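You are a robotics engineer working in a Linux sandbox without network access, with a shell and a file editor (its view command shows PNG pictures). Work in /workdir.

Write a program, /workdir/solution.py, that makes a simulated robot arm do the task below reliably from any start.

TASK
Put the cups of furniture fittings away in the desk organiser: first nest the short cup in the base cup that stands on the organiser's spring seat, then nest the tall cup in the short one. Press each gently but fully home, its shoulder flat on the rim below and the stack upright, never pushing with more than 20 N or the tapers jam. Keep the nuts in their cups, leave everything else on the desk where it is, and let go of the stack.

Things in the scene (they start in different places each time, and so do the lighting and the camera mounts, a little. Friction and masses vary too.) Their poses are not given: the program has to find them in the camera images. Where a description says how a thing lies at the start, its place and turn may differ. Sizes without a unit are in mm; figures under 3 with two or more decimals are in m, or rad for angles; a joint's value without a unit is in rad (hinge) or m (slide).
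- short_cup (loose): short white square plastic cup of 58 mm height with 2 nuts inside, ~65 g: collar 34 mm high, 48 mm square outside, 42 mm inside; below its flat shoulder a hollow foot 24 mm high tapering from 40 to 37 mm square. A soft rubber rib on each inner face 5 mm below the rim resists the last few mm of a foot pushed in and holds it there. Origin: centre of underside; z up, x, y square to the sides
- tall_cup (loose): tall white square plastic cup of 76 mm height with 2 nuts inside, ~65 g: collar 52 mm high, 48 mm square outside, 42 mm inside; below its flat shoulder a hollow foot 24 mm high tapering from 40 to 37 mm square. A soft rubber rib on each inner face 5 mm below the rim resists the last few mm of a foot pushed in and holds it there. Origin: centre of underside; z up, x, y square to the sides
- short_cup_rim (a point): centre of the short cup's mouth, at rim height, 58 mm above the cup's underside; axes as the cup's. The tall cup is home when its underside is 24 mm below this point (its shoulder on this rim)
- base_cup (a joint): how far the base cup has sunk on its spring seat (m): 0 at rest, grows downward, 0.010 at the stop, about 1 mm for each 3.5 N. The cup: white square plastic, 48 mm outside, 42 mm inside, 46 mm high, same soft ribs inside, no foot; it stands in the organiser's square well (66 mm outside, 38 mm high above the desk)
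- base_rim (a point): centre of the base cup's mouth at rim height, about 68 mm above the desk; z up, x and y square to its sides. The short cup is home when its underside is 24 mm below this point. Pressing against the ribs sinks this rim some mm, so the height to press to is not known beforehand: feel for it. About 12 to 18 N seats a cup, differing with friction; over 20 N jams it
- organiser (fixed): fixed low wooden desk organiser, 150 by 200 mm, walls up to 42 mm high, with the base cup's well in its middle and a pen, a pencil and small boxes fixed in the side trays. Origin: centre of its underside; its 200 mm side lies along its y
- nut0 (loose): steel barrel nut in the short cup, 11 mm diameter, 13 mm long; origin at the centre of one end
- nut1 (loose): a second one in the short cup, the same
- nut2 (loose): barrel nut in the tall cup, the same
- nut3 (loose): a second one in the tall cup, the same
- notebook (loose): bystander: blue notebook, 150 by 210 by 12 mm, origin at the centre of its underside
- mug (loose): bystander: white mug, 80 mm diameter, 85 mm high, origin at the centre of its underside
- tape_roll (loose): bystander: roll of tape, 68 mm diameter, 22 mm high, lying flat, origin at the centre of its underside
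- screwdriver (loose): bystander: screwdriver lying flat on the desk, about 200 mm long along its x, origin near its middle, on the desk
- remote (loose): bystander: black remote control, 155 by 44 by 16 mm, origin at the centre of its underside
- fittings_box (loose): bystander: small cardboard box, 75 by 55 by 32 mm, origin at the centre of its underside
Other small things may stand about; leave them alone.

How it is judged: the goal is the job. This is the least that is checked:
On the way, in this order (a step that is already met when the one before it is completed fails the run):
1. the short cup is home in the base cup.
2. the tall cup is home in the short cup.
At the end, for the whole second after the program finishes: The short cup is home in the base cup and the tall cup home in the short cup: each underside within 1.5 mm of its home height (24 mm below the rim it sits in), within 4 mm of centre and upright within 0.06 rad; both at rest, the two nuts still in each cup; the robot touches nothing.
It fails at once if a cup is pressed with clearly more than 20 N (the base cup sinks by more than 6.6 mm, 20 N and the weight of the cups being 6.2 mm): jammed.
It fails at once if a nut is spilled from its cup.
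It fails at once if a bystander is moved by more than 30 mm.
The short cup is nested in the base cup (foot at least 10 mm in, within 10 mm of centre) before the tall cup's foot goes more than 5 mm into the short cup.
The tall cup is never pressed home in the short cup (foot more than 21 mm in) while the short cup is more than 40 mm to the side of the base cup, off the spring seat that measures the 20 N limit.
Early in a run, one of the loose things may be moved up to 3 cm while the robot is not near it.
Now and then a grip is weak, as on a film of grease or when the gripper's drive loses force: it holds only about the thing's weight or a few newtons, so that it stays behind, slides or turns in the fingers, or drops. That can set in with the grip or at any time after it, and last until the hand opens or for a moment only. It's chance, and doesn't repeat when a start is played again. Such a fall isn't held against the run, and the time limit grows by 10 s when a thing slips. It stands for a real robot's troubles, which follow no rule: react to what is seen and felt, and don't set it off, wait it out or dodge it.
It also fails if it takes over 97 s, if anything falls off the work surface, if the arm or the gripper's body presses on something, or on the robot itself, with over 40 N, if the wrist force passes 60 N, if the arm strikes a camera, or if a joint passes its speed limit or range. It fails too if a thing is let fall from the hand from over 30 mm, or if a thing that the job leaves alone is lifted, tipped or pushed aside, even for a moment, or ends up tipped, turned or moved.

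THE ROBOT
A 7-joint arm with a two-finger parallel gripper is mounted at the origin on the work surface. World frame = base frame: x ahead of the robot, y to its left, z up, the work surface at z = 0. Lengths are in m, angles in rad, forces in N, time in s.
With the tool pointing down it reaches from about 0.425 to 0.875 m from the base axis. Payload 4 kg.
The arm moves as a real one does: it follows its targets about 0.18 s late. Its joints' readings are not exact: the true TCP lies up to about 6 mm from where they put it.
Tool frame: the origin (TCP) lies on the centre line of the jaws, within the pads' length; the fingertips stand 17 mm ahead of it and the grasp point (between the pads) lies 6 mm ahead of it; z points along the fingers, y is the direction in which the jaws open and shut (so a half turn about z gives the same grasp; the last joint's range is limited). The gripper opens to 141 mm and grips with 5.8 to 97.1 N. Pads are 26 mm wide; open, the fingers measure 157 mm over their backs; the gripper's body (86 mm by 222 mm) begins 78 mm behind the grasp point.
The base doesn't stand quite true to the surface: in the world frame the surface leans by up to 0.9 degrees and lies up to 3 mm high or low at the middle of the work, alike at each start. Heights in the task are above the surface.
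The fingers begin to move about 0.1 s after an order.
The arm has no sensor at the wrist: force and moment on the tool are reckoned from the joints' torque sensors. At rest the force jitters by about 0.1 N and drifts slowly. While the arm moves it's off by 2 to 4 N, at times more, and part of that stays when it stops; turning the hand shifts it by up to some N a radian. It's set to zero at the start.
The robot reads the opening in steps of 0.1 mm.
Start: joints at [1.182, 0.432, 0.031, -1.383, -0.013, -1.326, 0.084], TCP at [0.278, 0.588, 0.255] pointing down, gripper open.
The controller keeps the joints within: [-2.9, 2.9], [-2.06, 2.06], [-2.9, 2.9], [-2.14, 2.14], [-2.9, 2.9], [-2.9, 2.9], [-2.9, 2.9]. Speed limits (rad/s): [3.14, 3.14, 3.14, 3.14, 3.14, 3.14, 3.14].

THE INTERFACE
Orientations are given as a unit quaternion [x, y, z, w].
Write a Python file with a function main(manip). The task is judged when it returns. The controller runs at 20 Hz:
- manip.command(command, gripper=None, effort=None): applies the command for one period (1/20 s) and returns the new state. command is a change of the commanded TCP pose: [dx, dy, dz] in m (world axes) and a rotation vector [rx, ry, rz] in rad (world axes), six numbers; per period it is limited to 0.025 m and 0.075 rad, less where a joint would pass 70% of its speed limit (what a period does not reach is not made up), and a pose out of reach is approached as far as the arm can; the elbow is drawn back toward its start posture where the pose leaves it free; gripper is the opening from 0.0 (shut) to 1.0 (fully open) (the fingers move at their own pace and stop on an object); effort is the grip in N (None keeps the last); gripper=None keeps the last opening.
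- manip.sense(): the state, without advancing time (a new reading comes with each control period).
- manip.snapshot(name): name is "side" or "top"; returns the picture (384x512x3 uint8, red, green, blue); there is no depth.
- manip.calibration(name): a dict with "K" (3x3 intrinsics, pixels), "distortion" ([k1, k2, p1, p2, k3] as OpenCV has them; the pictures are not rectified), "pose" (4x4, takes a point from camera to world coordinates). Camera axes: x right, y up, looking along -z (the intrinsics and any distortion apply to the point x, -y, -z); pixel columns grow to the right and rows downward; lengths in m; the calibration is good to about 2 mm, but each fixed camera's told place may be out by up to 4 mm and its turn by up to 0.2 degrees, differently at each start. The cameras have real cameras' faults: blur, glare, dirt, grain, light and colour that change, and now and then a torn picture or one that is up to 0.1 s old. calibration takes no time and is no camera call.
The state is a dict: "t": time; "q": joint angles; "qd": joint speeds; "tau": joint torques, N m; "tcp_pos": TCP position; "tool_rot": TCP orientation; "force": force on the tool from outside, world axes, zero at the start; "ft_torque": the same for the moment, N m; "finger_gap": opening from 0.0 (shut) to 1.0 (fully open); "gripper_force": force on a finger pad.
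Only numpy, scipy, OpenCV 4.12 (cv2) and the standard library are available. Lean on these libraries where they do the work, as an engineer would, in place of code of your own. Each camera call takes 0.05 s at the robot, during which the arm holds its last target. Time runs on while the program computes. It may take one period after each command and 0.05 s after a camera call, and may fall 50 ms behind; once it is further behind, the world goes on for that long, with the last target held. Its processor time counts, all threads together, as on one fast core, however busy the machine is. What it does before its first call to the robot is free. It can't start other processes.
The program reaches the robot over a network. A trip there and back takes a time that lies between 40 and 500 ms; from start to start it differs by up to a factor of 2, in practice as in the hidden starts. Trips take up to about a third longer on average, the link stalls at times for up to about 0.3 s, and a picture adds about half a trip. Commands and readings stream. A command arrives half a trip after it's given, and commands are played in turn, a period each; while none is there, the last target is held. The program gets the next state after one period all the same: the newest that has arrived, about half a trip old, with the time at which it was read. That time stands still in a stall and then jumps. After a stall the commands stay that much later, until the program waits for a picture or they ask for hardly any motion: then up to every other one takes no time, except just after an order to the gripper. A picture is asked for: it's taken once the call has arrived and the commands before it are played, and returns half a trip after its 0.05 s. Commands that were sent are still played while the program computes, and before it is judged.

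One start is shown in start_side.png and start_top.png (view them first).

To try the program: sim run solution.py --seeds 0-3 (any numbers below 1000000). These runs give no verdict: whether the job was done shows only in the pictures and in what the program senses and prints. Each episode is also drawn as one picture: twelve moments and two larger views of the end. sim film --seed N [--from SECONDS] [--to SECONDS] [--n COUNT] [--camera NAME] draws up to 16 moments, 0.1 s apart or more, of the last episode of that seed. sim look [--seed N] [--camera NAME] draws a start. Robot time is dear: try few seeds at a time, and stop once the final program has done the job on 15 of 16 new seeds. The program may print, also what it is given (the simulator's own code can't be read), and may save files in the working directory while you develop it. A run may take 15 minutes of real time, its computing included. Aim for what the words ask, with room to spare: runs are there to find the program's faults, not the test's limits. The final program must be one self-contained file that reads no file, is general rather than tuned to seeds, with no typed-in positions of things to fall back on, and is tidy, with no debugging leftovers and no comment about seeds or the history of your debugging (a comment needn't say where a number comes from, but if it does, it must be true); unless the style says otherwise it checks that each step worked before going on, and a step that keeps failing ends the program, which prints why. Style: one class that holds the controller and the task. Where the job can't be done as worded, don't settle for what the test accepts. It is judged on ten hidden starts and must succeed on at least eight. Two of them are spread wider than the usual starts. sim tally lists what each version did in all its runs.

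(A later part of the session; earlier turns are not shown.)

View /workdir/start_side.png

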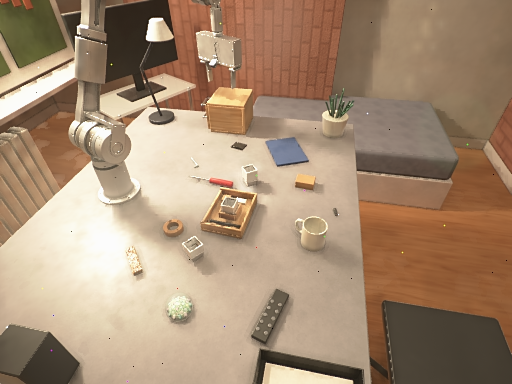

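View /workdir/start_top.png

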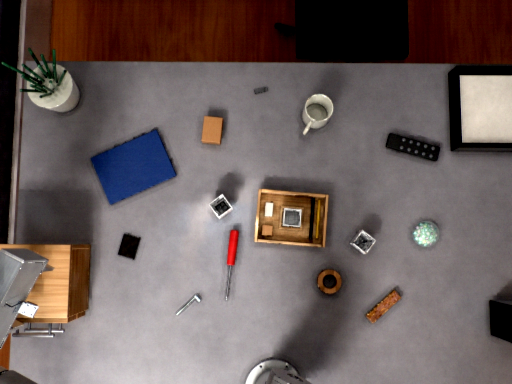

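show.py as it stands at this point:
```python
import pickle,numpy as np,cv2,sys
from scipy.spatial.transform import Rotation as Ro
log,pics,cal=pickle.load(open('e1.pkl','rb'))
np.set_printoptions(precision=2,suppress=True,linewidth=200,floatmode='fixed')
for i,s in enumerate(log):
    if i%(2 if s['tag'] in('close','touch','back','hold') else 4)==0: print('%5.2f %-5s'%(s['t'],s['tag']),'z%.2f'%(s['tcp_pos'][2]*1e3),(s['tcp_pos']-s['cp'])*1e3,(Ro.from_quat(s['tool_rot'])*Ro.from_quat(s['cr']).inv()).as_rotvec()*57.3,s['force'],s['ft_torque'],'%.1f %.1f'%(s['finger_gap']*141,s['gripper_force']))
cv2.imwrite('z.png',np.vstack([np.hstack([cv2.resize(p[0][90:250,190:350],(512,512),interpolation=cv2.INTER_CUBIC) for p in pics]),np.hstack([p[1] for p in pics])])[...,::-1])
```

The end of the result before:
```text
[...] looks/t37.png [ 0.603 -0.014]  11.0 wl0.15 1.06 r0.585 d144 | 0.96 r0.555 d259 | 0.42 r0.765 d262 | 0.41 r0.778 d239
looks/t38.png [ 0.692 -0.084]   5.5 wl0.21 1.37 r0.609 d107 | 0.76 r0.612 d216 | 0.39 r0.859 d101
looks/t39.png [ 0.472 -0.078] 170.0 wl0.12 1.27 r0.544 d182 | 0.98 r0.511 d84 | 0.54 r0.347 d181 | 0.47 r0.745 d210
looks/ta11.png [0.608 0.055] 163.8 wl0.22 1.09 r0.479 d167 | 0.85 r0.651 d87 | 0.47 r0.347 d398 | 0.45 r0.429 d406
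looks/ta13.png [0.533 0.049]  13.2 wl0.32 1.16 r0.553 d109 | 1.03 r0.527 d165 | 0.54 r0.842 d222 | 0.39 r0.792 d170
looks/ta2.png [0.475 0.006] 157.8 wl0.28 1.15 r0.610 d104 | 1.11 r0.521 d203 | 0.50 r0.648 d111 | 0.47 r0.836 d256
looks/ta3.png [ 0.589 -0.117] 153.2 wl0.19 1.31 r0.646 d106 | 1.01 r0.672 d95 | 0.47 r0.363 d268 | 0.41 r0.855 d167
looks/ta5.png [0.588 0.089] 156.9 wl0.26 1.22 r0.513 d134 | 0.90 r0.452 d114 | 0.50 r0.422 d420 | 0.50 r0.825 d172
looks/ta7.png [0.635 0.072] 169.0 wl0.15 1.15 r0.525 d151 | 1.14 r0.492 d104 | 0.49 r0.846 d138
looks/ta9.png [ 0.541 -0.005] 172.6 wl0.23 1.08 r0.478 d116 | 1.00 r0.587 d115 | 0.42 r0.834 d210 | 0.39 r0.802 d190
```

```bash
cd /workdir; cat > go.sh <<'E'
cat solution.py devtail.py > dev.py; sim run dev.py --seeds $1
E
cat > show.py <<'E'
import pickle,numpy as np,sys
from scipy.spatial.transform import Rotation as Ro
log,pics,cal=pickle.load(open('logs/%s.pkl'%sys.argv[1],'rb'))
np.set_printoptions(precision=1,suppress=True,linewidth=200,floatmode='fixed')
def row(s): print('%5.2f %-34s'%(s['t'],s['tag'][:34]),'z%.2f'%(s['tcp_pos'][2]*1e3-17),(s['tcp_pos']-[0,0,.017]-s['cp'])*1e3,s['force'],'%.1f %.1f'%(s['finger_gap']*141,2*s['gripper_force']))
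if len(sys.argv)==2:
    for i,s in enumerate(log):
        if i+1==len(log) or log[i+1]['tag']!=s['tag']: row(s)
else:
    for s in [s for s in log if float(sys.argv[2])<=s['t']<=float(sys.argv[3])][::int(sys.argv[4])]: row(s)
E
time sh go.sh 0; python3 show.py 0
```

```text
seed 0: ran (65.83 s, 0.38 s of it while the program computed)
  peaks (forces smoothed over 0.04 s; joint_speed as a share of its limit): {'wrist_N': 18.15, 'joint_speed': 0.41}
  printed:
      0.0 s  rims seen 54 and 77 mm high
     12.7 s  base cup felt [0.3 1.6 2.3] mm from where it was seen, seat 3.32 N/mm
     29.0 s  short cup lowered 15.8 mm into the mouth
     38.5 s  short cup pressed with 18.5 N, +0.26 mm from home
     54.3 s  tall cup lowered 23.7 mm into the mouth
     63.8 s  tall cup pressed with 18.5 N, +0.44 mm from home
     64.4 s  both cups are home
    logs/0.pkl
seed 0 drawn, picture: /workdir/pics/film_14_0.png
1 run
 3.88 move<feel_base<run                 z119.52 [ 3.2 15.7  4.5] [-0.6  0.6 -0.8] 100.0 0.0
 3.92 wait<settle<feel_base              z118.27 [ 2.2 10.0  3.3] [-0.9  1.3 -0.7] 100.0 0.0
 4.92 move<reach_down<feel_base          z67.75 [-0.1 -0.4 10.7] [-0.6  0.7 -0.0] 100.0 0.0
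 5.12 wait<settle<reach_down             z59.20 [-0.2 -0.6  2.2] [-1.1  0.1  0.2] 100.0 0.0
 5.88 wait<close<feel_side               z56.73 [-0.5 -0.2 -0.3] [-0.9  0.2  1.6] 48.3 11.6
 6.32 wait<open_to<feel_base             z56.57 [-0.1 -0.7 -0.4] [-0.7  0.2 -0.2] 77.8 0.0
 7.97 move<feel_base<run                 z58.43 [-1.5 -0.1  1.4] [ 4.5 -5.4 -1.3] 100.0 0.0
 8.18 wait<settle<feel_base              z58.42 [-1.5 -0.2  1.4] [ 4.7 -5.0 -1.0] 100.0 0.0
 8.93 wait<close<feel_side               z57.60 [1.4 1.1 0.6] [ 6.6 -3.7 -3.0] 48.3 11.6
 9.32 wait<open_to<feel_base             z57.44 [-0.5 -3.1  0.4] [ 3.9 -4.7  0.2] 67.8 0.0
 9.72 move<fingers_above<feel_base       z61.22 [ -1.9  -2.2 -18.8] [ 4.1 -7.0 -1.9] 70.0 0.0
10.57 wait<fingers_above<feel_base       z81.42 [ 1.4 -0.2  1.4] [ 2.8 -5.4 -1.0] 38.5 0.0
12.72 press<feel_base<run                z67.53 [ 0.3 -0.3  3.2] [ 3.1 -4.5 10.0] 37.0 9.2
13.28 move<rise<feel_base                z81.17 [ -4.9  -1.1 -33.8] [ 2.8 -6.9 -4.1] 37.0 0.0
13.43 wait<rise<feel_base                z101.32 [ -0.1  -0.6 -13.7] [ 2.7 -4.9 -1.8] 37.0 0.0
15.28 move<hover_over<pick               z115.86 [16.3 18.7  0.9] [ 3.5 -7.8 -1.0] 86.0 0.0
15.48 wait<settle<hover_over             z115.62 [2.5 2.3 0.6] [ 1.6 -8.0 -1.0] 86.0 0.0
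16.73 move<reach_down<pick               z52.34 [-0.1 -0.6 12.0] [ 1.8 -7.8  0.6] 86.0 0.0
16.98 wait<settle<reach_down             z42.38 [-0.2 -0.4  2.1] [ 2.5 -8.9  0.3] 86.0 0.0
17.63 wait<close<pick                    z40.85 [-0.0 -0.4  0.5] [ 2.2 -9.0  0.7] 49.4 11.2
18.08 wait<open_to<pick                  z40.84 [-0.1 -0.4  0.5] [ 2.3 -9.1  0.4] 78.9 0.0
19.73 move<pick<nest                     z38.00 [-1.1  0.4 -2.3] [ 3.4 -1.5  1.7] 86.0 0.0
19.78 move<reach_down<pick               z38.00 [-1.1  0.4 -2.3] [ 3.3 -1.7  1.4] 86.0 0.0
19.93 wait<settle<reach_down             z38.04 [-1.1  0.4 -2.3] [ 2.8 -1.3  0.7] 86.0 0.0
20.48 wait<close<pick                    z40.16 [-1.4  0.0 -0.1] [ 3.2 -1.1 -1.5] 48.0 60.0
22.53 move<insert<nest                   z143.18 [ -6.0 -26.9   1.0] [ 0.0 -0.4 -1.3] 48.0 60.0
22.77 wait<settle<insert                 z142.75 [-0.5 -1.3  0.6] [-0.1 -0.8 -2.0] 48.0 60.0
28.98 lower_held<insert<nest             z92.16 [-0.5 -1.4 -0.2] [-3.2 -2.4  4.0] 48.0 60.0
29.18 wait<insert<nest                   z91.52 [-0.5 -1.4 -0.9] [-4.2 -2.3  5.0] 48.0 60.0
29.83 wait<open_to<insert                z90.80 [ 1.0  7.2 -1.6] [-0.5  0.5 -0.8] 66.6 0.0
30.15 move<fingers_above<seat            z92.47 [ -0.3  -1.3 -22.7] [-0.3  2.0 -0.8] 68.0 0.0
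31.18 wait<fingers_above<seat            z115.61 [-0.1  0.5  0.5] [-0.2  0.5 -0.7] 39.6 0.0
38.18 press<seat<nest                    z98.81 [ 0.6 -0.5  3.5] [-1.3  0.7 20.6] 37.0 18.5
38.53 move<seat<nest                     z100.00 [  0.5  -0.5 -15.1] [ 0.3  0.5 14.3] 37.0 14.0
38.88 move<rise<nest                     z116.78 [ -1.6   0.1 -17.3] [ 0.8 -0.1 -2.9] 37.0 0.0
38.93 wait<rise<nest                     z120.91 [ -1.0   0.1 -13.2] [-0.1  1.0 -3.0] 37.0 0.0
40.73 move<hover_over<pick               z135.20 [ -9.4 -26.3   1.1] [-2.8 -1.2 -0.8] 86.0 0.0
40.83 wait<settle<hover_over             z135.00 [-5.0 -8.5  0.9] [-2.8  1.1 -1.4] 86.0 0.0
42.13 move<reach_down<pick               z67.15 [-0.1 -0.4  8.8] [-1.6  0.0 -0.0] 86.0 0.0
42.28 wait<settle<reach_down             z61.15 [-0.2 -0.4  2.8] [-1.8 -0.1 -0.1] 86.0 0.0
42.93 wait<close<pick                    z58.66 [-0.5 -0.6  0.3] [-1.8  0.2  1.8] 48.2 11.6
43.38 wait<open_to<pick                  z57.94 [-1.0 -0.8 -0.4] [-1.4  0.6  0.2] 78.7 0.0
45.03 move<pick<nest                     z58.45 [0.2 0.3 0.1] [ 3.6 -3.6 -0.8] 86.0 0.0
45.08 move<reach_down<pick               z58.46 [0.2 0.3 0.2] [ 3.4 -4.5 -1.3] 86.0 0.0
45.33 wait<settle<reach_down             z58.44 [0.3 0.2 0.1] [ 2.9 -4.5 -1.2] 84.3 0.0
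45.93 wait<close<pick                    z58.33 [-0.2 -0.4  0.0] [ 3.6 -3.8 -1.9] 48.2 59.7
48.08 move<insert<nest                   z196.35 [27.3 27.7  2.2] [ 3.9 -4.6 -1.9] 48.2 59.7
48.38 wait<settle<insert                 z195.35 [1.9 0.8 1.2] [ 4.2 -4.6 -1.2] 48.2 59.7
54.28 lower_held<insert<nest             z135.93 [-0.3 -0.8 -0.5] [ 3.0 -6.6  5.2] 48.2 59.6
54.48 wait<insert<nest                   z134.22 [-0.2 -0.7 -2.2] [ 2.4 -6.0  7.9] 48.2 59.6
54.88 wait<open_to<insert                z134.04 [-0.4  0.3 -2.4] [ 3.5 -5.6  1.3] 66.6 0.0
55.33 move<fingers_above<seat            z149.36 [ -0.2  -0.4 -17.6] [ 3.8 -4.6 -2.1] 68.0 0.0
56.08 wait<fingers_above<seat            z167.33 [-0.2 -0.4  0.4] [ 3.9 -5.8 -2.4] 37.9 0.0
63.48 press<seat<nest                    z150.80 [ 1.0 -0.4  4.0] [ 3.5 -3.6 19.5] 37.0 18.5
63.83 move<seat<nest                     z151.90 [  1.0  -0.3 -15.0] [ 5.0 -3.9 13.3] 37.0 14.2
64.18 move<rise<nest                     z168.49 [ -2.1  -1.0 -17.4] [ 2.1 -6.0 -2.4] 37.0 0.0
64.23 wait<rise<nest                     z172.63 [ -0.6  -0.8 -13.3] [ 3.3 -5.9 -1.6] 37.0 0.0
64.43 wait<settle<run                    z184.20 [ 0.1 -0.4 -1.7] [ 3.5 -6.4 -0.2] 37.0 0.0

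real	3m15.242s
user	0m0.071s
sys	0m0.030s
```

```bash
cd /workdir; python3 show.py 0 22.5 30 3; echo; python3 show.py 0 31 38.6 3; echo;  python3 show.py 0 52 64 4; python3 show.py 0 8.2 9.4 1
```

View /workdir/pics/film_14_0.png

```text
22.53 move<insert<nest                   z143.18 [ -6.0 -26.9   1.0] [ 0.0 -0.4 -1.3] 48.0 60.0
22.68 wait<settle<insert                 z142.90 [-1.6 -6.6  0.7] [-0.5 -0.7 -2.1] 48.0 60.0
22.82 lower_held<insert<nest             z142.71 [-0.2  0.2  1.3] [-0.2  0.5 -1.8] 48.0 60.0
22.98 lower_held<insert<nest             z142.67 [ 0.1 -0.7  3.7] [-0.3 -0.1 -1.2] 48.0 60.0
23.13 lower_held<insert<nest             z141.17 [-0.8 -1.1  4.2] [-0.1 -0.1 -0.8] 48.0 60.0
23.28 lower_held<insert<nest             z139.24 [-0.1 -0.8  4.2] [-0.8  0.3 -0.4] 48.0 60.0
23.43 lower_held<insert<nest             z137.51 [ 0.4 -0.6  4.2] [-0.8  0.5 -0.1] 48.0 60.0
23.58 lower_held<insert<nest             z135.81 [ 0.8 -0.4  4.2] [-0.6  0.1 -0.1] 48.0 60.0
23.73 lower_held<insert<nest             z134.24 [ 1.1 -0.3  4.3] [-1.0 -0.3  0.1] 48.0 60.0
23.88 lower_held<insert<nest             z132.40 [ 1.0 -0.3  3.8] [-0.7 -0.1 -0.1] 48.0 60.0
24.03 lower_held<insert<nest             z130.54 [ 0.4 -0.3  4.3] [-0.2  0.0 -0.5] 48.0 60.0
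24.06 lower_held<insert<nest             z130.29 [ 0.3 -0.3  4.8] [-0.2  0.0 -0.8] 48.0 60.0
24.33 lower_held<insert<nest             z127.24 [-0.1 -0.4  1.8] [ 0.4 -0.4 -0.3] 48.0 60.0
24.48 lower_held<insert<nest             z126.72 [-0.0 -0.4  3.6] [ 0.2 -0.2 -0.3] 48.0 60.0
24.63 lower_held<insert<nest             z126.04 [-0.2 -0.4  4.6] [ 0.1  0.1 -0.1] 48.0 60.0
24.78 lower_held<insert<nest             z125.40 [-0.6 -0.5  4.5] [-0.4  0.4  0.1] 48.0 60.0
24.93 lower_held<insert<nest             z123.94 [-0.1 -0.4  4.3] [-0.7  0.4 -0.0] 48.0 60.0
25.08 lower_held<insert<nest             z122.57 [ 0.3 -0.3  4.4] [-0.7  0.2 -0.3] 48.0 60.0
25.23 lower_held<insert<nest             z121.70 [ 0.2 -0.4  4.5] [-0.5 -0.0 -0.2] 48.0 60.0
25.38 lower_held<insert<nest             z120.42 [-0.0 -0.4  4.3] [-0.3  0.2 -0.3] 48.0 60.0
25.53 lower_held<insert<nest             z118.98 [-0.1 -0.4  4.3] [-0.6  0.2  0.4] 48.0 60.0
25.68 lower_held<insert<nest             z117.89 [-0.1 -0.4  4.4] [-0.4  0.1  0.3] 48.0 60.0
25.83 lower_held<insert<nest             z116.79 [-0.1 -0.4  4.4] [-0.4  0.0  0.8] 48.0 60.0
25.98 lower_held<insert<nest             z115.44 [-0.1 -0.4  4.3] [-0.4  0.0  1.1] 48.0 60.0
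26.13 lower_held<insert<nest             z114.21 [-0.1 -0.4  4.4] [-0.4 -0.0  1.0] 48.0 60.0
26.28 lower_held<insert<nest             z113.11 [-0.1 -0.4  4.4] [-0.6  0.0  0.7] 48.0 60.0
26.43 lower_held<insert<nest             z111.86 [-0.1 -0.4  4.4] [-0.8 -0.4  0.8] 48.0 60.0
26.58 lower_held<insert<nest             z110.56 [-0.1 -0.4  4.3] [-1.1 -0.5  0.6] 48.0 60.0
26.73 lower_held<insert<nest             z109.43 [-0.1 -0.5  4.4] [-1.0 -0.9  0.5] 48.0 60.0
26.88 lower_held<insert<nest             z108.22 [-0.1 -0.5  4.4] [-1.2 -1.2  0.5] 48.0 60.0
26.92 lower_held<insert<nest             z107.94 [-0.1 -0.5  4.8] [-1.1 -1.2  0.4] 48.0 60.0
27.18 lower_held<insert<nest             z105.88 [-0.1 -0.5  3.5] [-0.6 -0.8  1.2] 48.0 60.0
27.32 lower_held<insert<nest             z104.96 [-0.4 -0.9  4.5] [-0.0 -0.9  1.5] 48.0 60.0
27.48 lower_held<insert<nest             z103.67 [-0.6 -1.2  4.6] [-0.4 -0.3  0.4] 48.0 60.0
27.63 lower_held<insert<nest             z102.93 [-0.7 -1.1  4.4] [-0.5 -0.3  0.4] 48.0 60.0
27.78 lower_held<insert<nest             z101.29 [-0.6 -1.3  4.3] [-1.0 -0.5  0.5] 48.0 60.0
27.93 lower_held<insert<nest             z99.90 [-0.3 -1.6  4.4] [-1.6 -0.0  0.6] 48.0 60.0
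28.08 lower_held<insert<nest             z99.11 [-0.3 -1.5  4.5] [-1.6 -0.4  1.1] 48.0 60.0
28.23 lower_held<insert<nest             z97.81 [-0.3 -1.4  4.3] [-2.1 -1.0  1.3] 48.0 60.0
28.38 lower_held<insert<nest             z96.42 [-0.4 -1.4  4.3] [-2.0 -1.8  2.1] 48.0 60.0
28.42 lower_held<insert<nest             z96.15 [-0.4 -1.4  4.8] [-2.3 -1.7  2.4] 48.0 60.0
28.68 lower_held<insert<nest             z94.31 [-0.4 -1.3  3.0] [-2.4 -2.5  3.4] 48.0 60.0
28.83 lower_held<insert<nest             z93.06 [-0.5 -1.3  4.1] [-2.8 -2.0  3.6] 48.0 60.0
28.98 lower_held<insert<nest             z92.16 [-0.5 -1.4 -0.2] [-3.2 -2.4  4.0] 48.0 60.0
29.13 wait<insert<nest                   z91.85 [-0.5 -1.4 -0.5] [-3.9 -2.4  5.0] 48.0 60.0
29.28 wait<open_to<insert                z90.37 [-0.5 -1.4 -2.0] [-4.3 -2.4  5.4] 48.0 60.0
29.43 wait<open_to<insert                z89.71 [-0.6 -1.4 -2.7] [-4.1 -2.4  4.7] 48.0 60.0
29.58 wait<open_to<insert                z89.89 [-0.8 -1.4 -2.5] [-1.6 -2.3  2.9] 48.0 60.0
29.73 wait<open_to<insert                z89.84 [-0.0  4.9 -2.5] [-0.2 -2.2 -1.4] 57.9 0.0
29.88 move<fingers_above<seat            z91.13 [ 0.5  5.1 -2.2] [-0.9  1.9 -0.8] 67.5 0.0

31.03 wait<fingers_above<seat            z115.51 [-0.2  0.8  0.4] [-0.4  0.2 -0.8] 58.1 0.0
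31.18 wait<fingers_above<seat            z115.61 [-0.1  0.5  0.5] [-0.2  0.5 -0.7] 39.6 0.0
31.33 press<seat<nest                    z115.69 [-0.0 -0.2  1.8] [ 0.0  0.7 -0.7] 37.1 0.0
31.48 press<seat<nest                    z115.70 [-0.1 -0.6  3.0] [ 0.0  0.9 -0.7] 37.0 0.0
31.63 press<seat<nest                    z115.68 [ 0.3 -0.5  4.2] [-0.3  0.6 -0.4] 37.0 0.0
31.78 press<seat<nest                    z115.62 [ 1.5 -0.5  5.3] [-0.8  0.6 -0.0] 37.0 0.0
31.93 press<seat<nest                    z113.77 [ 1.5 -0.6  4.6] [-0.1  0.5  0.5] 37.0 0.0
32.08 press<seat<nest                    z111.40 [ 0.7 -0.9  3.5] [0.4 0.6 1.1] 37.0 0.0
32.23 press<seat<nest                    z109.61 [ 0.2 -1.0  2.9] [0.2 0.5 1.2] 37.0 0.0
32.38 press<seat<nest                    z108.37 [ 0.4 -0.8  2.7] [0.4 0.6 2.4] 37.0 0.9
32.53 press<seat<nest                    z107.32 [ 0.5 -0.5  2.5] [0.4 0.2 3.3] 37.0 2.3
32.68 press<seat<nest                    z106.45 [ 0.5 -0.5  2.4] [ 0.3 -0.2  5.2] 37.0 3.7
32.83 press<seat<nest                    z105.65 [ 0.5 -0.5  2.3] [0.0 0.0 6.7] 37.0 5.0
32.98 press<seat<nest                    z104.94 [ 0.5 -0.5  2.2] [-0.2  0.0  8.3] 37.0 6.3
33.13 press<seat<nest                    z104.42 [ 0.5 -0.5  2.2] [-0.4  0.4  9.4] 37.0 7.5
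33.28 press<seat<nest                    z103.94 [ 0.5 -0.4  2.3] [-0.7  0.3 10.2] 37.0 8.3
33.43 press<seat<nest                    z103.51 [ 0.6 -0.4  2.3] [-0.5  0.4 11.3] 37.0 9.1
33.58 press<seat<nest                    z103.13 [ 0.6 -0.4  2.4] [-1.0  0.6 11.7] 37.0 9.8
33.73 press<seat<nest                    z102.79 [ 0.6 -0.4  2.5] [-0.9  0.8 12.3] 37.0 10.5
33.88 press<seat<nest                    z102.48 [ 0.6 -0.4  2.6] [-0.9  0.6 12.9] 37.0 11.0
34.03 press<seat<nest                    z102.19 [ 0.6 -0.4  2.7] [-1.0  0.6 13.5] 37.0 11.6
34.18 press<seat<nest                    z101.93 [ 0.6 -0.5  2.7] [-0.9  0.8 14.1] 37.0 12.2
34.33 press<seat<nest                    z101.67 [ 0.6 -0.5  2.8] [-0.7  0.7 14.4] 37.0 12.6
34.48 press<seat<nest                    z101.44 [ 0.6 -0.4  2.9] [-0.7  0.6 15.0] 37.0 13.0
34.63 press<seat<nest                    z101.22 [ 0.6 -0.5  2.9] [-0.7  0.7 15.5] 37.0 13.5
34.78 press<seat<nest                    z101.03 [ 0.6 -0.5  3.0] [-0.6  0.7 16.0] 37.0 13.9
34.92 press<seat<nest                    z100.84 [ 0.6 -0.5  3.0] [-0.4  0.7 16.4] 37.0 14.3
35.08 press<seat<nest                    z100.66 [ 0.6 -0.5  3.1] [-0.6  0.8 16.6] 37.0 14.6
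35.23 press<seat<nest                    z100.49 [ 0.6 -0.4  3.1] [-0.5  1.0 17.0] 37.0 15.0
35.38 press<seat<nest                    z100.34 [ 0.6 -0.4  3.2] [-0.6  0.8 17.2] 37.0 15.3
35.53 press<seat<nest                    z100.19 [ 0.6 -0.4  3.2] [-0.7  0.7 17.3] 37.0 15.5
35.68 press<seat<nest                    z100.07 [ 0.6 -0.5  3.3] [-0.7  0.6 17.6] 37.0 15.9
35.83 press<seat<nest                    z99.93 [ 0.6 -0.4  3.3] [-0.9  0.7 17.9] 37.0 16.1
35.98 press<seat<nest                    z99.84 [ 0.6 -0.4  3.3] [-0.8  0.7 18.2] 37.0 16.2
36.12 press<seat<nest                    z99.73 [ 0.6 -0.5  3.4] [-0.7  0.7 18.6] 37.0 16.5
36.28 press<seat<nest                    z99.63 [ 0.6 -0.4  3.4] [-0.8  0.8 18.9] 37.0 16.8
36.43 press<seat<nest                    z99.51 [ 0.6 -0.4  3.4] [-0.8  0.7 18.9] 37.0 16.9
36.58 press<seat<nest                    z99.43 [ 0.6 -0.5  3.4] [-0.9  0.8 19.3] 37.0 17.2
36.73 press<seat<nest                    z99.33 [ 0.6 -0.5  3.4] [-1.1  1.0 19.2] 37.0 17.2
36.88 press<seat<nest                    z99.25 [ 0.6 -0.4  3.4] [-1.0  1.1 19.5] 37.0 17.5
37.03 press<seat<nest                    z99.19 [ 0.6 -0.5  3.4] [-1.1  1.0 19.6] 37.0 17.7
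37.18 press<seat<nest                    z99.11 [ 0.6 -0.5  3.4] [-1.2  1.0 19.8] 37.0 17.7
37.33 press<seat<nest                    z99.05 [ 0.6 -0.5  3.5] [-1.2  0.8 20.0] 37.0 17.9
37.48 press<seat<nest                    z98.99 [ 0.6 -0.5  3.5] [-1.1  0.6 20.2] 37.0 18.0
37.63 press<seat<nest                    z98.95 [ 0.6 -0.5  3.5] [-1.0  0.6 20.4] 37.0 18.2
37.78 press<seat<nest                    z98.90 [ 0.6 -0.5  3.5] [-1.2  0.6 20.5] 37.0 18.3
37.93 press<seat<nest                    z98.87 [ 0.6 -0.4  3.5] [-1.3  0.6 20.6] 37.0 18.5
38.08 press<seat<nest                    z98.83 [ 0.6 -0.5  3.5] [-1.5  0.8 20.7] 37.0 18.4
38.23 move<seat<nest                     z98.80 [ 0.6 -0.5  2.4] [-1.3  0.7 20.7] 37.0 18.5
38.38 move<seat<nest                     z98.79 [ 0.6 -0.5 -8.5] [-1.1  0.7 20.7] 37.0 18.6
38.53 move<seat<nest                     z100.00 [  0.5  -0.5 -15.1] [ 0.3  0.5 14.3] 37.0 14.0

52.03 lower_held<insert<nest             z159.68 [-0.1 -0.4  4.2] [ 3.8 -6.1 -0.6] 48.2 59.7
52.23 lower_held<insert<nest             z157.45 [-0.1 -0.4  4.3] [ 3.7 -6.0 -1.3] 48.2 59.7
52.43 lower_held<insert<nest             z155.33 [-0.1 -0.4  4.2] [ 3.3 -6.3 -1.4] 48.2 59.7
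52.63 lower_held<insert<nest             z153.16 [-0.1 -0.4  4.3] [ 3.8 -6.4 -1.3] 48.2 59.7
52.83 lower_held<insert<nest             z151.02 [-0.1 -0.5  4.2] [ 4.2 -6.5 -1.3] 48.2 59.7
53.03 lower_held<insert<nest             z148.86 [-0.1 -0.5  4.2] [ 4.2 -6.4 -0.7] 48.2 59.7
53.23 lower_held<insert<nest             z146.72 [-0.1 -0.6  4.2] [ 4.2 -6.1 -0.2] 48.2 59.6
53.43 lower_held<insert<nest             z144.60 [-0.2 -0.6  4.3] [ 3.9 -6.0  0.2] 48.2 59.7
53.63 lower_held<insert<nest             z142.43 [-0.3 -0.7  4.3] [ 3.8 -6.0  0.0] 48.2 59.6
53.83 lower_held<insert<nest             z140.29 [-0.4 -0.7  4.3] [ 3.2 -6.6 -0.1] 48.2 59.7
54.03 lower_held<insert<nest             z138.24 [-0.4 -0.8  4.3] [ 3.4 -6.5  1.2] 48.2 59.7
54.23 lower_held<insert<nest             z136.41 [-0.3 -0.7  4.2] [ 3.2 -6.7  4.3] 48.2 59.6
54.43 wait<insert<nest                   z134.56 [-0.2 -0.7 -1.9] [ 2.4 -5.8  7.9] 48.2 59.6
54.63 wait<open_to<insert                z134.30 [-0.2 -0.7 -2.1] [ 2.9 -5.7  8.0] 48.2 59.7
54.83 wait<open_to<insert                z133.86 [ 0.0  0.1 -2.6] [ 3.8 -5.6 -0.1] 64.7 0.0
55.03 move<fingers_above<seat            z134.34 [ -1.1   0.3 -10.0] [ 3.6 -5.2 -0.4] 68.0 0.0
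55.23 move<fingers_above<seat            z140.98 [ -0.8  -0.3 -22.1] [ 3.2 -4.9 -3.1] 68.0 0.0
55.43 wait<fingers_above<seat            z158.28 [ 0.2 -0.4 -8.7] [ 4.0 -4.7 -2.6] 68.0 0.0
55.63 wait<fingers_above<seat            z166.46 [ 0.1 -0.4 -0.5] [ 4.0 -5.6 -2.2] 68.0 0.0
55.83 wait<fingers_above<seat            z167.15 [-0.2 -0.4  0.2] [ 4.1 -5.9 -2.4] 65.0 0.0
56.02 wait<fingers_above<seat            z167.31 [-0.2 -0.4  0.4] [ 3.9 -5.9 -2.4] 40.1 0.0
56.23 press<seat<nest                    z167.40 [-0.1 -0.4  1.7] [ 3.7 -6.0 -2.3] 37.0 0.0
56.43 press<seat<nest                    z167.38 [-0.0 -0.4  3.2] [ 3.8 -6.0 -2.4] 37.0 0.0
56.63 press<seat<nest                    z167.36 [ 1.4 -0.2  4.8] [ 3.1 -5.8 -1.3] 37.0 0.0
56.83 press<seat<nest                    z165.87 [ 0.9 -0.2  4.9] [ 3.2 -5.8  0.2] 37.0 0.0
57.03 press<seat<nest                    z162.88 [ 0.2 -0.3  3.5] [ 3.2 -5.6  1.3] 37.0 0.0
57.23 press<seat<nest                    z160.55 [ 0.0 -0.4  2.8] [ 3.6 -5.5  1.7] 37.0 0.0
57.43 press<seat<nest                    z159.00 [ 0.2 -0.4  2.7] [ 3.4 -5.1  3.4] 37.0 1.8
57.63 press<seat<nest                    z157.84 [ 0.6 -0.1  2.6] [ 3.3 -4.9  5.9] 37.0 4.4
57.83 press<seat<nest                    z156.78 [0.8 0.1 2.4] [ 3.8 -4.2  7.8] 37.0 6.3
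58.03 press<seat<nest                    z156.16 [0.9 0.0 2.5] [ 3.7 -3.9  9.4] 37.0 8.1
58.23 press<seat<nest                    z155.62 [ 0.9 -0.0  2.6] [ 3.3 -4.2 10.6] 37.0 9.3
58.43 press<seat<nest                    z155.16 [ 1.0 -0.0  2.7] [ 3.2 -4.2 11.9] 37.0 10.4
58.63 press<seat<nest                    z154.70 [ 1.1 -0.1  2.8] [ 2.9 -4.0 12.5] 37.0 11.0
58.83 press<seat<nest                    z154.34 [ 1.1 -0.1  2.9] [ 3.2 -3.6 13.1] 37.0 11.8
59.03 press<seat<nest                    z154.02 [ 1.0 -0.1  3.0] [ 3.1 -3.7 13.7] 37.0 12.3
59.23 press<seat<nest                    z153.71 [ 1.1 -0.1  3.1] [ 3.0 -3.7 14.4] 37.0 13.0
59.43 press<seat<nest                    z153.42 [ 1.0 -0.1  3.2] [ 3.2 -3.6 14.9] 37.0 13.5
59.63 press<seat<nest                    z153.15 [ 1.1 -0.1  3.3] [ 3.3 -3.5 15.4] 37.0 14.1
59.83 press<seat<nest                    z152.94 [ 1.1 -0.1  3.4] [ 3.4 -3.5 15.7] 37.0 14.5
60.03 press<seat<nest                    z152.67 [ 1.1 -0.2  3.4] [ 3.5 -3.6 15.8] 37.0 14.8
60.23 press<seat<nest                    z152.49 [ 1.1 -0.2  3.5] [ 3.4 -3.5 16.3] 37.0 15.3
60.43 press<seat<nest                    z152.32 [ 1.1 -0.2  3.6] [ 3.6 -3.6 16.6] 37.0 15.6
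60.63 press<seat<nest                    z152.17 [ 1.1 -0.2  3.6] [ 3.6 -3.6 17.0] 37.0 16.1
60.83 press<seat<nest                    z151.96 [ 1.1 -0.3  3.6] [ 3.7 -3.9 16.9] 37.0 16.0
61.03 press<seat<nest                    z151.83 [ 1.1 -0.3  3.7] [ 3.9 -3.9 17.3] 37.0 16.4
61.23 press<seat<nest                    z151.72 [ 1.1 -0.4  3.7] [ 3.9 -3.9 17.6] 37.0 16.8
61.43 press<seat<nest                    z151.62 [ 1.1 -0.4  3.8] [ 3.7 -3.7 18.1] 37.0 17.1
61.63 press<seat<nest                    z151.52 [ 1.1 -0.3  3.8] [ 3.8 -3.8 18.2] 37.0 17.4
61.83 press<seat<nest                    z151.38 [ 1.1 -0.3  3.8] [ 3.8 -3.7 17.9] 37.0 17.3
62.03 press<seat<nest                    z151.30 [ 1.1 -0.3  3.8] [ 4.0 -3.7 18.2] 37.0 17.4
62.23 press<seat<nest                    z151.20 [ 1.1 -0.3  3.9] [ 3.9 -3.7 18.5] 37.0 17.6
62.43 press<seat<nest                    z151.11 [ 1.0 -0.3  3.9] [ 3.6 -3.8 18.6] 37.0 17.7
62.63 press<seat<nest                    z151.02 [ 1.0 -0.3  3.9] [ 3.5 -3.8 18.7] 37.0 17.8
62.83 press<seat<nest                    z150.96 [ 1.0 -0.3  3.9] [ 3.5 -3.8 18.8] 37.0 18.0
63.03 press<seat<nest                    z150.90 [ 1.0 -0.3  3.9] [ 3.4 -3.8 19.0] 37.0 18.2
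63.23 press<seat<nest                    z150.85 [ 1.0 -0.3  4.0] [ 3.5 -3.8 19.3] 37.0 18.3
63.43 press<seat<nest                    z150.82 [ 1.1 -0.3  4.0] [ 3.4 -3.8 19.5] 37.0 18.5
63.63 move<seat<nest                     z150.78 [ 1.1 -0.4 -4.0] [ 3.4 -3.9 19.6] 37.0 18.6
63.83 move<seat<nest                     z151.90 [  1.0  -0.3 -15.0] [ 5.0 -3.9 13.3] 37.0 14.2
 8.22 wait<close<feel_side               z58.28 [-1.4 -0.6  1.3] [ 4.2 -5.6 -0.5] 100.0 0.0
 8.28 wait<close<feel_side               z57.97 [-1.3 -0.8  1.0] [ 4.1 -5.4 -0.4] 100.0 0.0
 8.32 wait<close<feel_side               z57.58 [-1.2 -0.8  0.6] [ 3.8 -5.7  0.1] 100.0 0.0
 8.37 wait<close<feel_side               z57.20 [-1.0 -0.6  0.2] [ 3.8 -5.8  0.1] 100.0 0.0
 8.42 wait<close<feel_side               z56.75 [-0.9 -0.5 -0.2] [ 3.5 -5.6  0.2] 96.9 0.0
 8.47 wait<close<feel_side               z56.61 [-0.5 -0.4 -0.4] [ 3.5 -5.8  0.2] 90.1 0.0
 8.53 wait<close<feel_side               z56.85 [-0.0 -0.3 -0.1] [ 2.9 -5.9 -0.0] 83.4 0.0
 8.57 wait<close<feel_side               z57.21 [ 0.7 -0.2  0.2] [ 3.3 -5.7 -0.1] 76.4 0.0
 8.62 wait<close<feel_side               z57.42 [ 0.9 -0.2  0.4] [ 3.1 -5.9 -0.4] 69.3 0.0
 8.67 wait<close<feel_side               z57.47 [ 0.8 -0.2  0.5] [ 2.9 -5.9 -0.5] 63.5 0.0
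 8.72 wait<close<feel_side               z57.48 [ 0.6 -0.3  0.5] [ 3.1 -5.7 -0.4] 55.1 0.0
 8.78 wait<close<feel_side               z57.58 [1.5 1.1 0.6] [ 8.5  0.4 -4.7] 48.2 13.6
 8.82 wait<close<feel_side               z57.58 [1.4 1.1 0.6] [ 5.3 -3.1 -2.3] 48.3 11.6
 8.87 wait<close<feel_side               z57.57 [1.4 1.1 0.6] [ 5.9 -4.3 -2.6] 48.3 11.6
 8.93 wait<close<feel_side               z57.60 [1.4 1.1 0.6] [ 6.6 -3.7 -3.0] 48.3 11.6
 8.97 wait<open_to<feel_base             z57.61 [1.4 1.1 0.6] [ 7.1 -3.6 -3.2] 48.3 11.6
 9.03 wait<open_to<feel_base             z57.63 [1.4 1.1 0.6] [ 7.4 -3.1 -3.4] 48.3 11.6
 9.07 wait<open_to<feel_base             z57.63 [1.3 1.1 0.6] [ 7.5 -3.0 -3.5] 48.3 11.6
 9.12 wait<open_to<feel_base             z57.65 [1.3 1.1 0.6] [ 7.2 -3.0 -2.7] 48.4 4.0
 9.18 wait<open_to<feel_base             z57.61 [ 0.4 -0.2  0.6] [ 3.5 -5.3  0.2] 52.3 0.0
 9.22 wait<open_to<feel_base             z57.47 [-0.3 -1.7  0.5] [ 3.5 -5.4 -0.1] 58.1 0.0
 9.28 wait<open_to<feel_base             z57.44 [-0.5 -2.6  0.4] [ 3.7 -4.7  0.4] 64.7 0.0
 9.32 wait<open_to<feel_base             z57.44 [-0.5 -3.1  0.4] [ 3.9 -4.7  0.2] 67.8 0.0
 9.38 move<fingers_above<feel_base       z57.45 [-0.6 -3.7 -0.5] [ 4.2 -4.5  0.1] 69.3 0.0
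```

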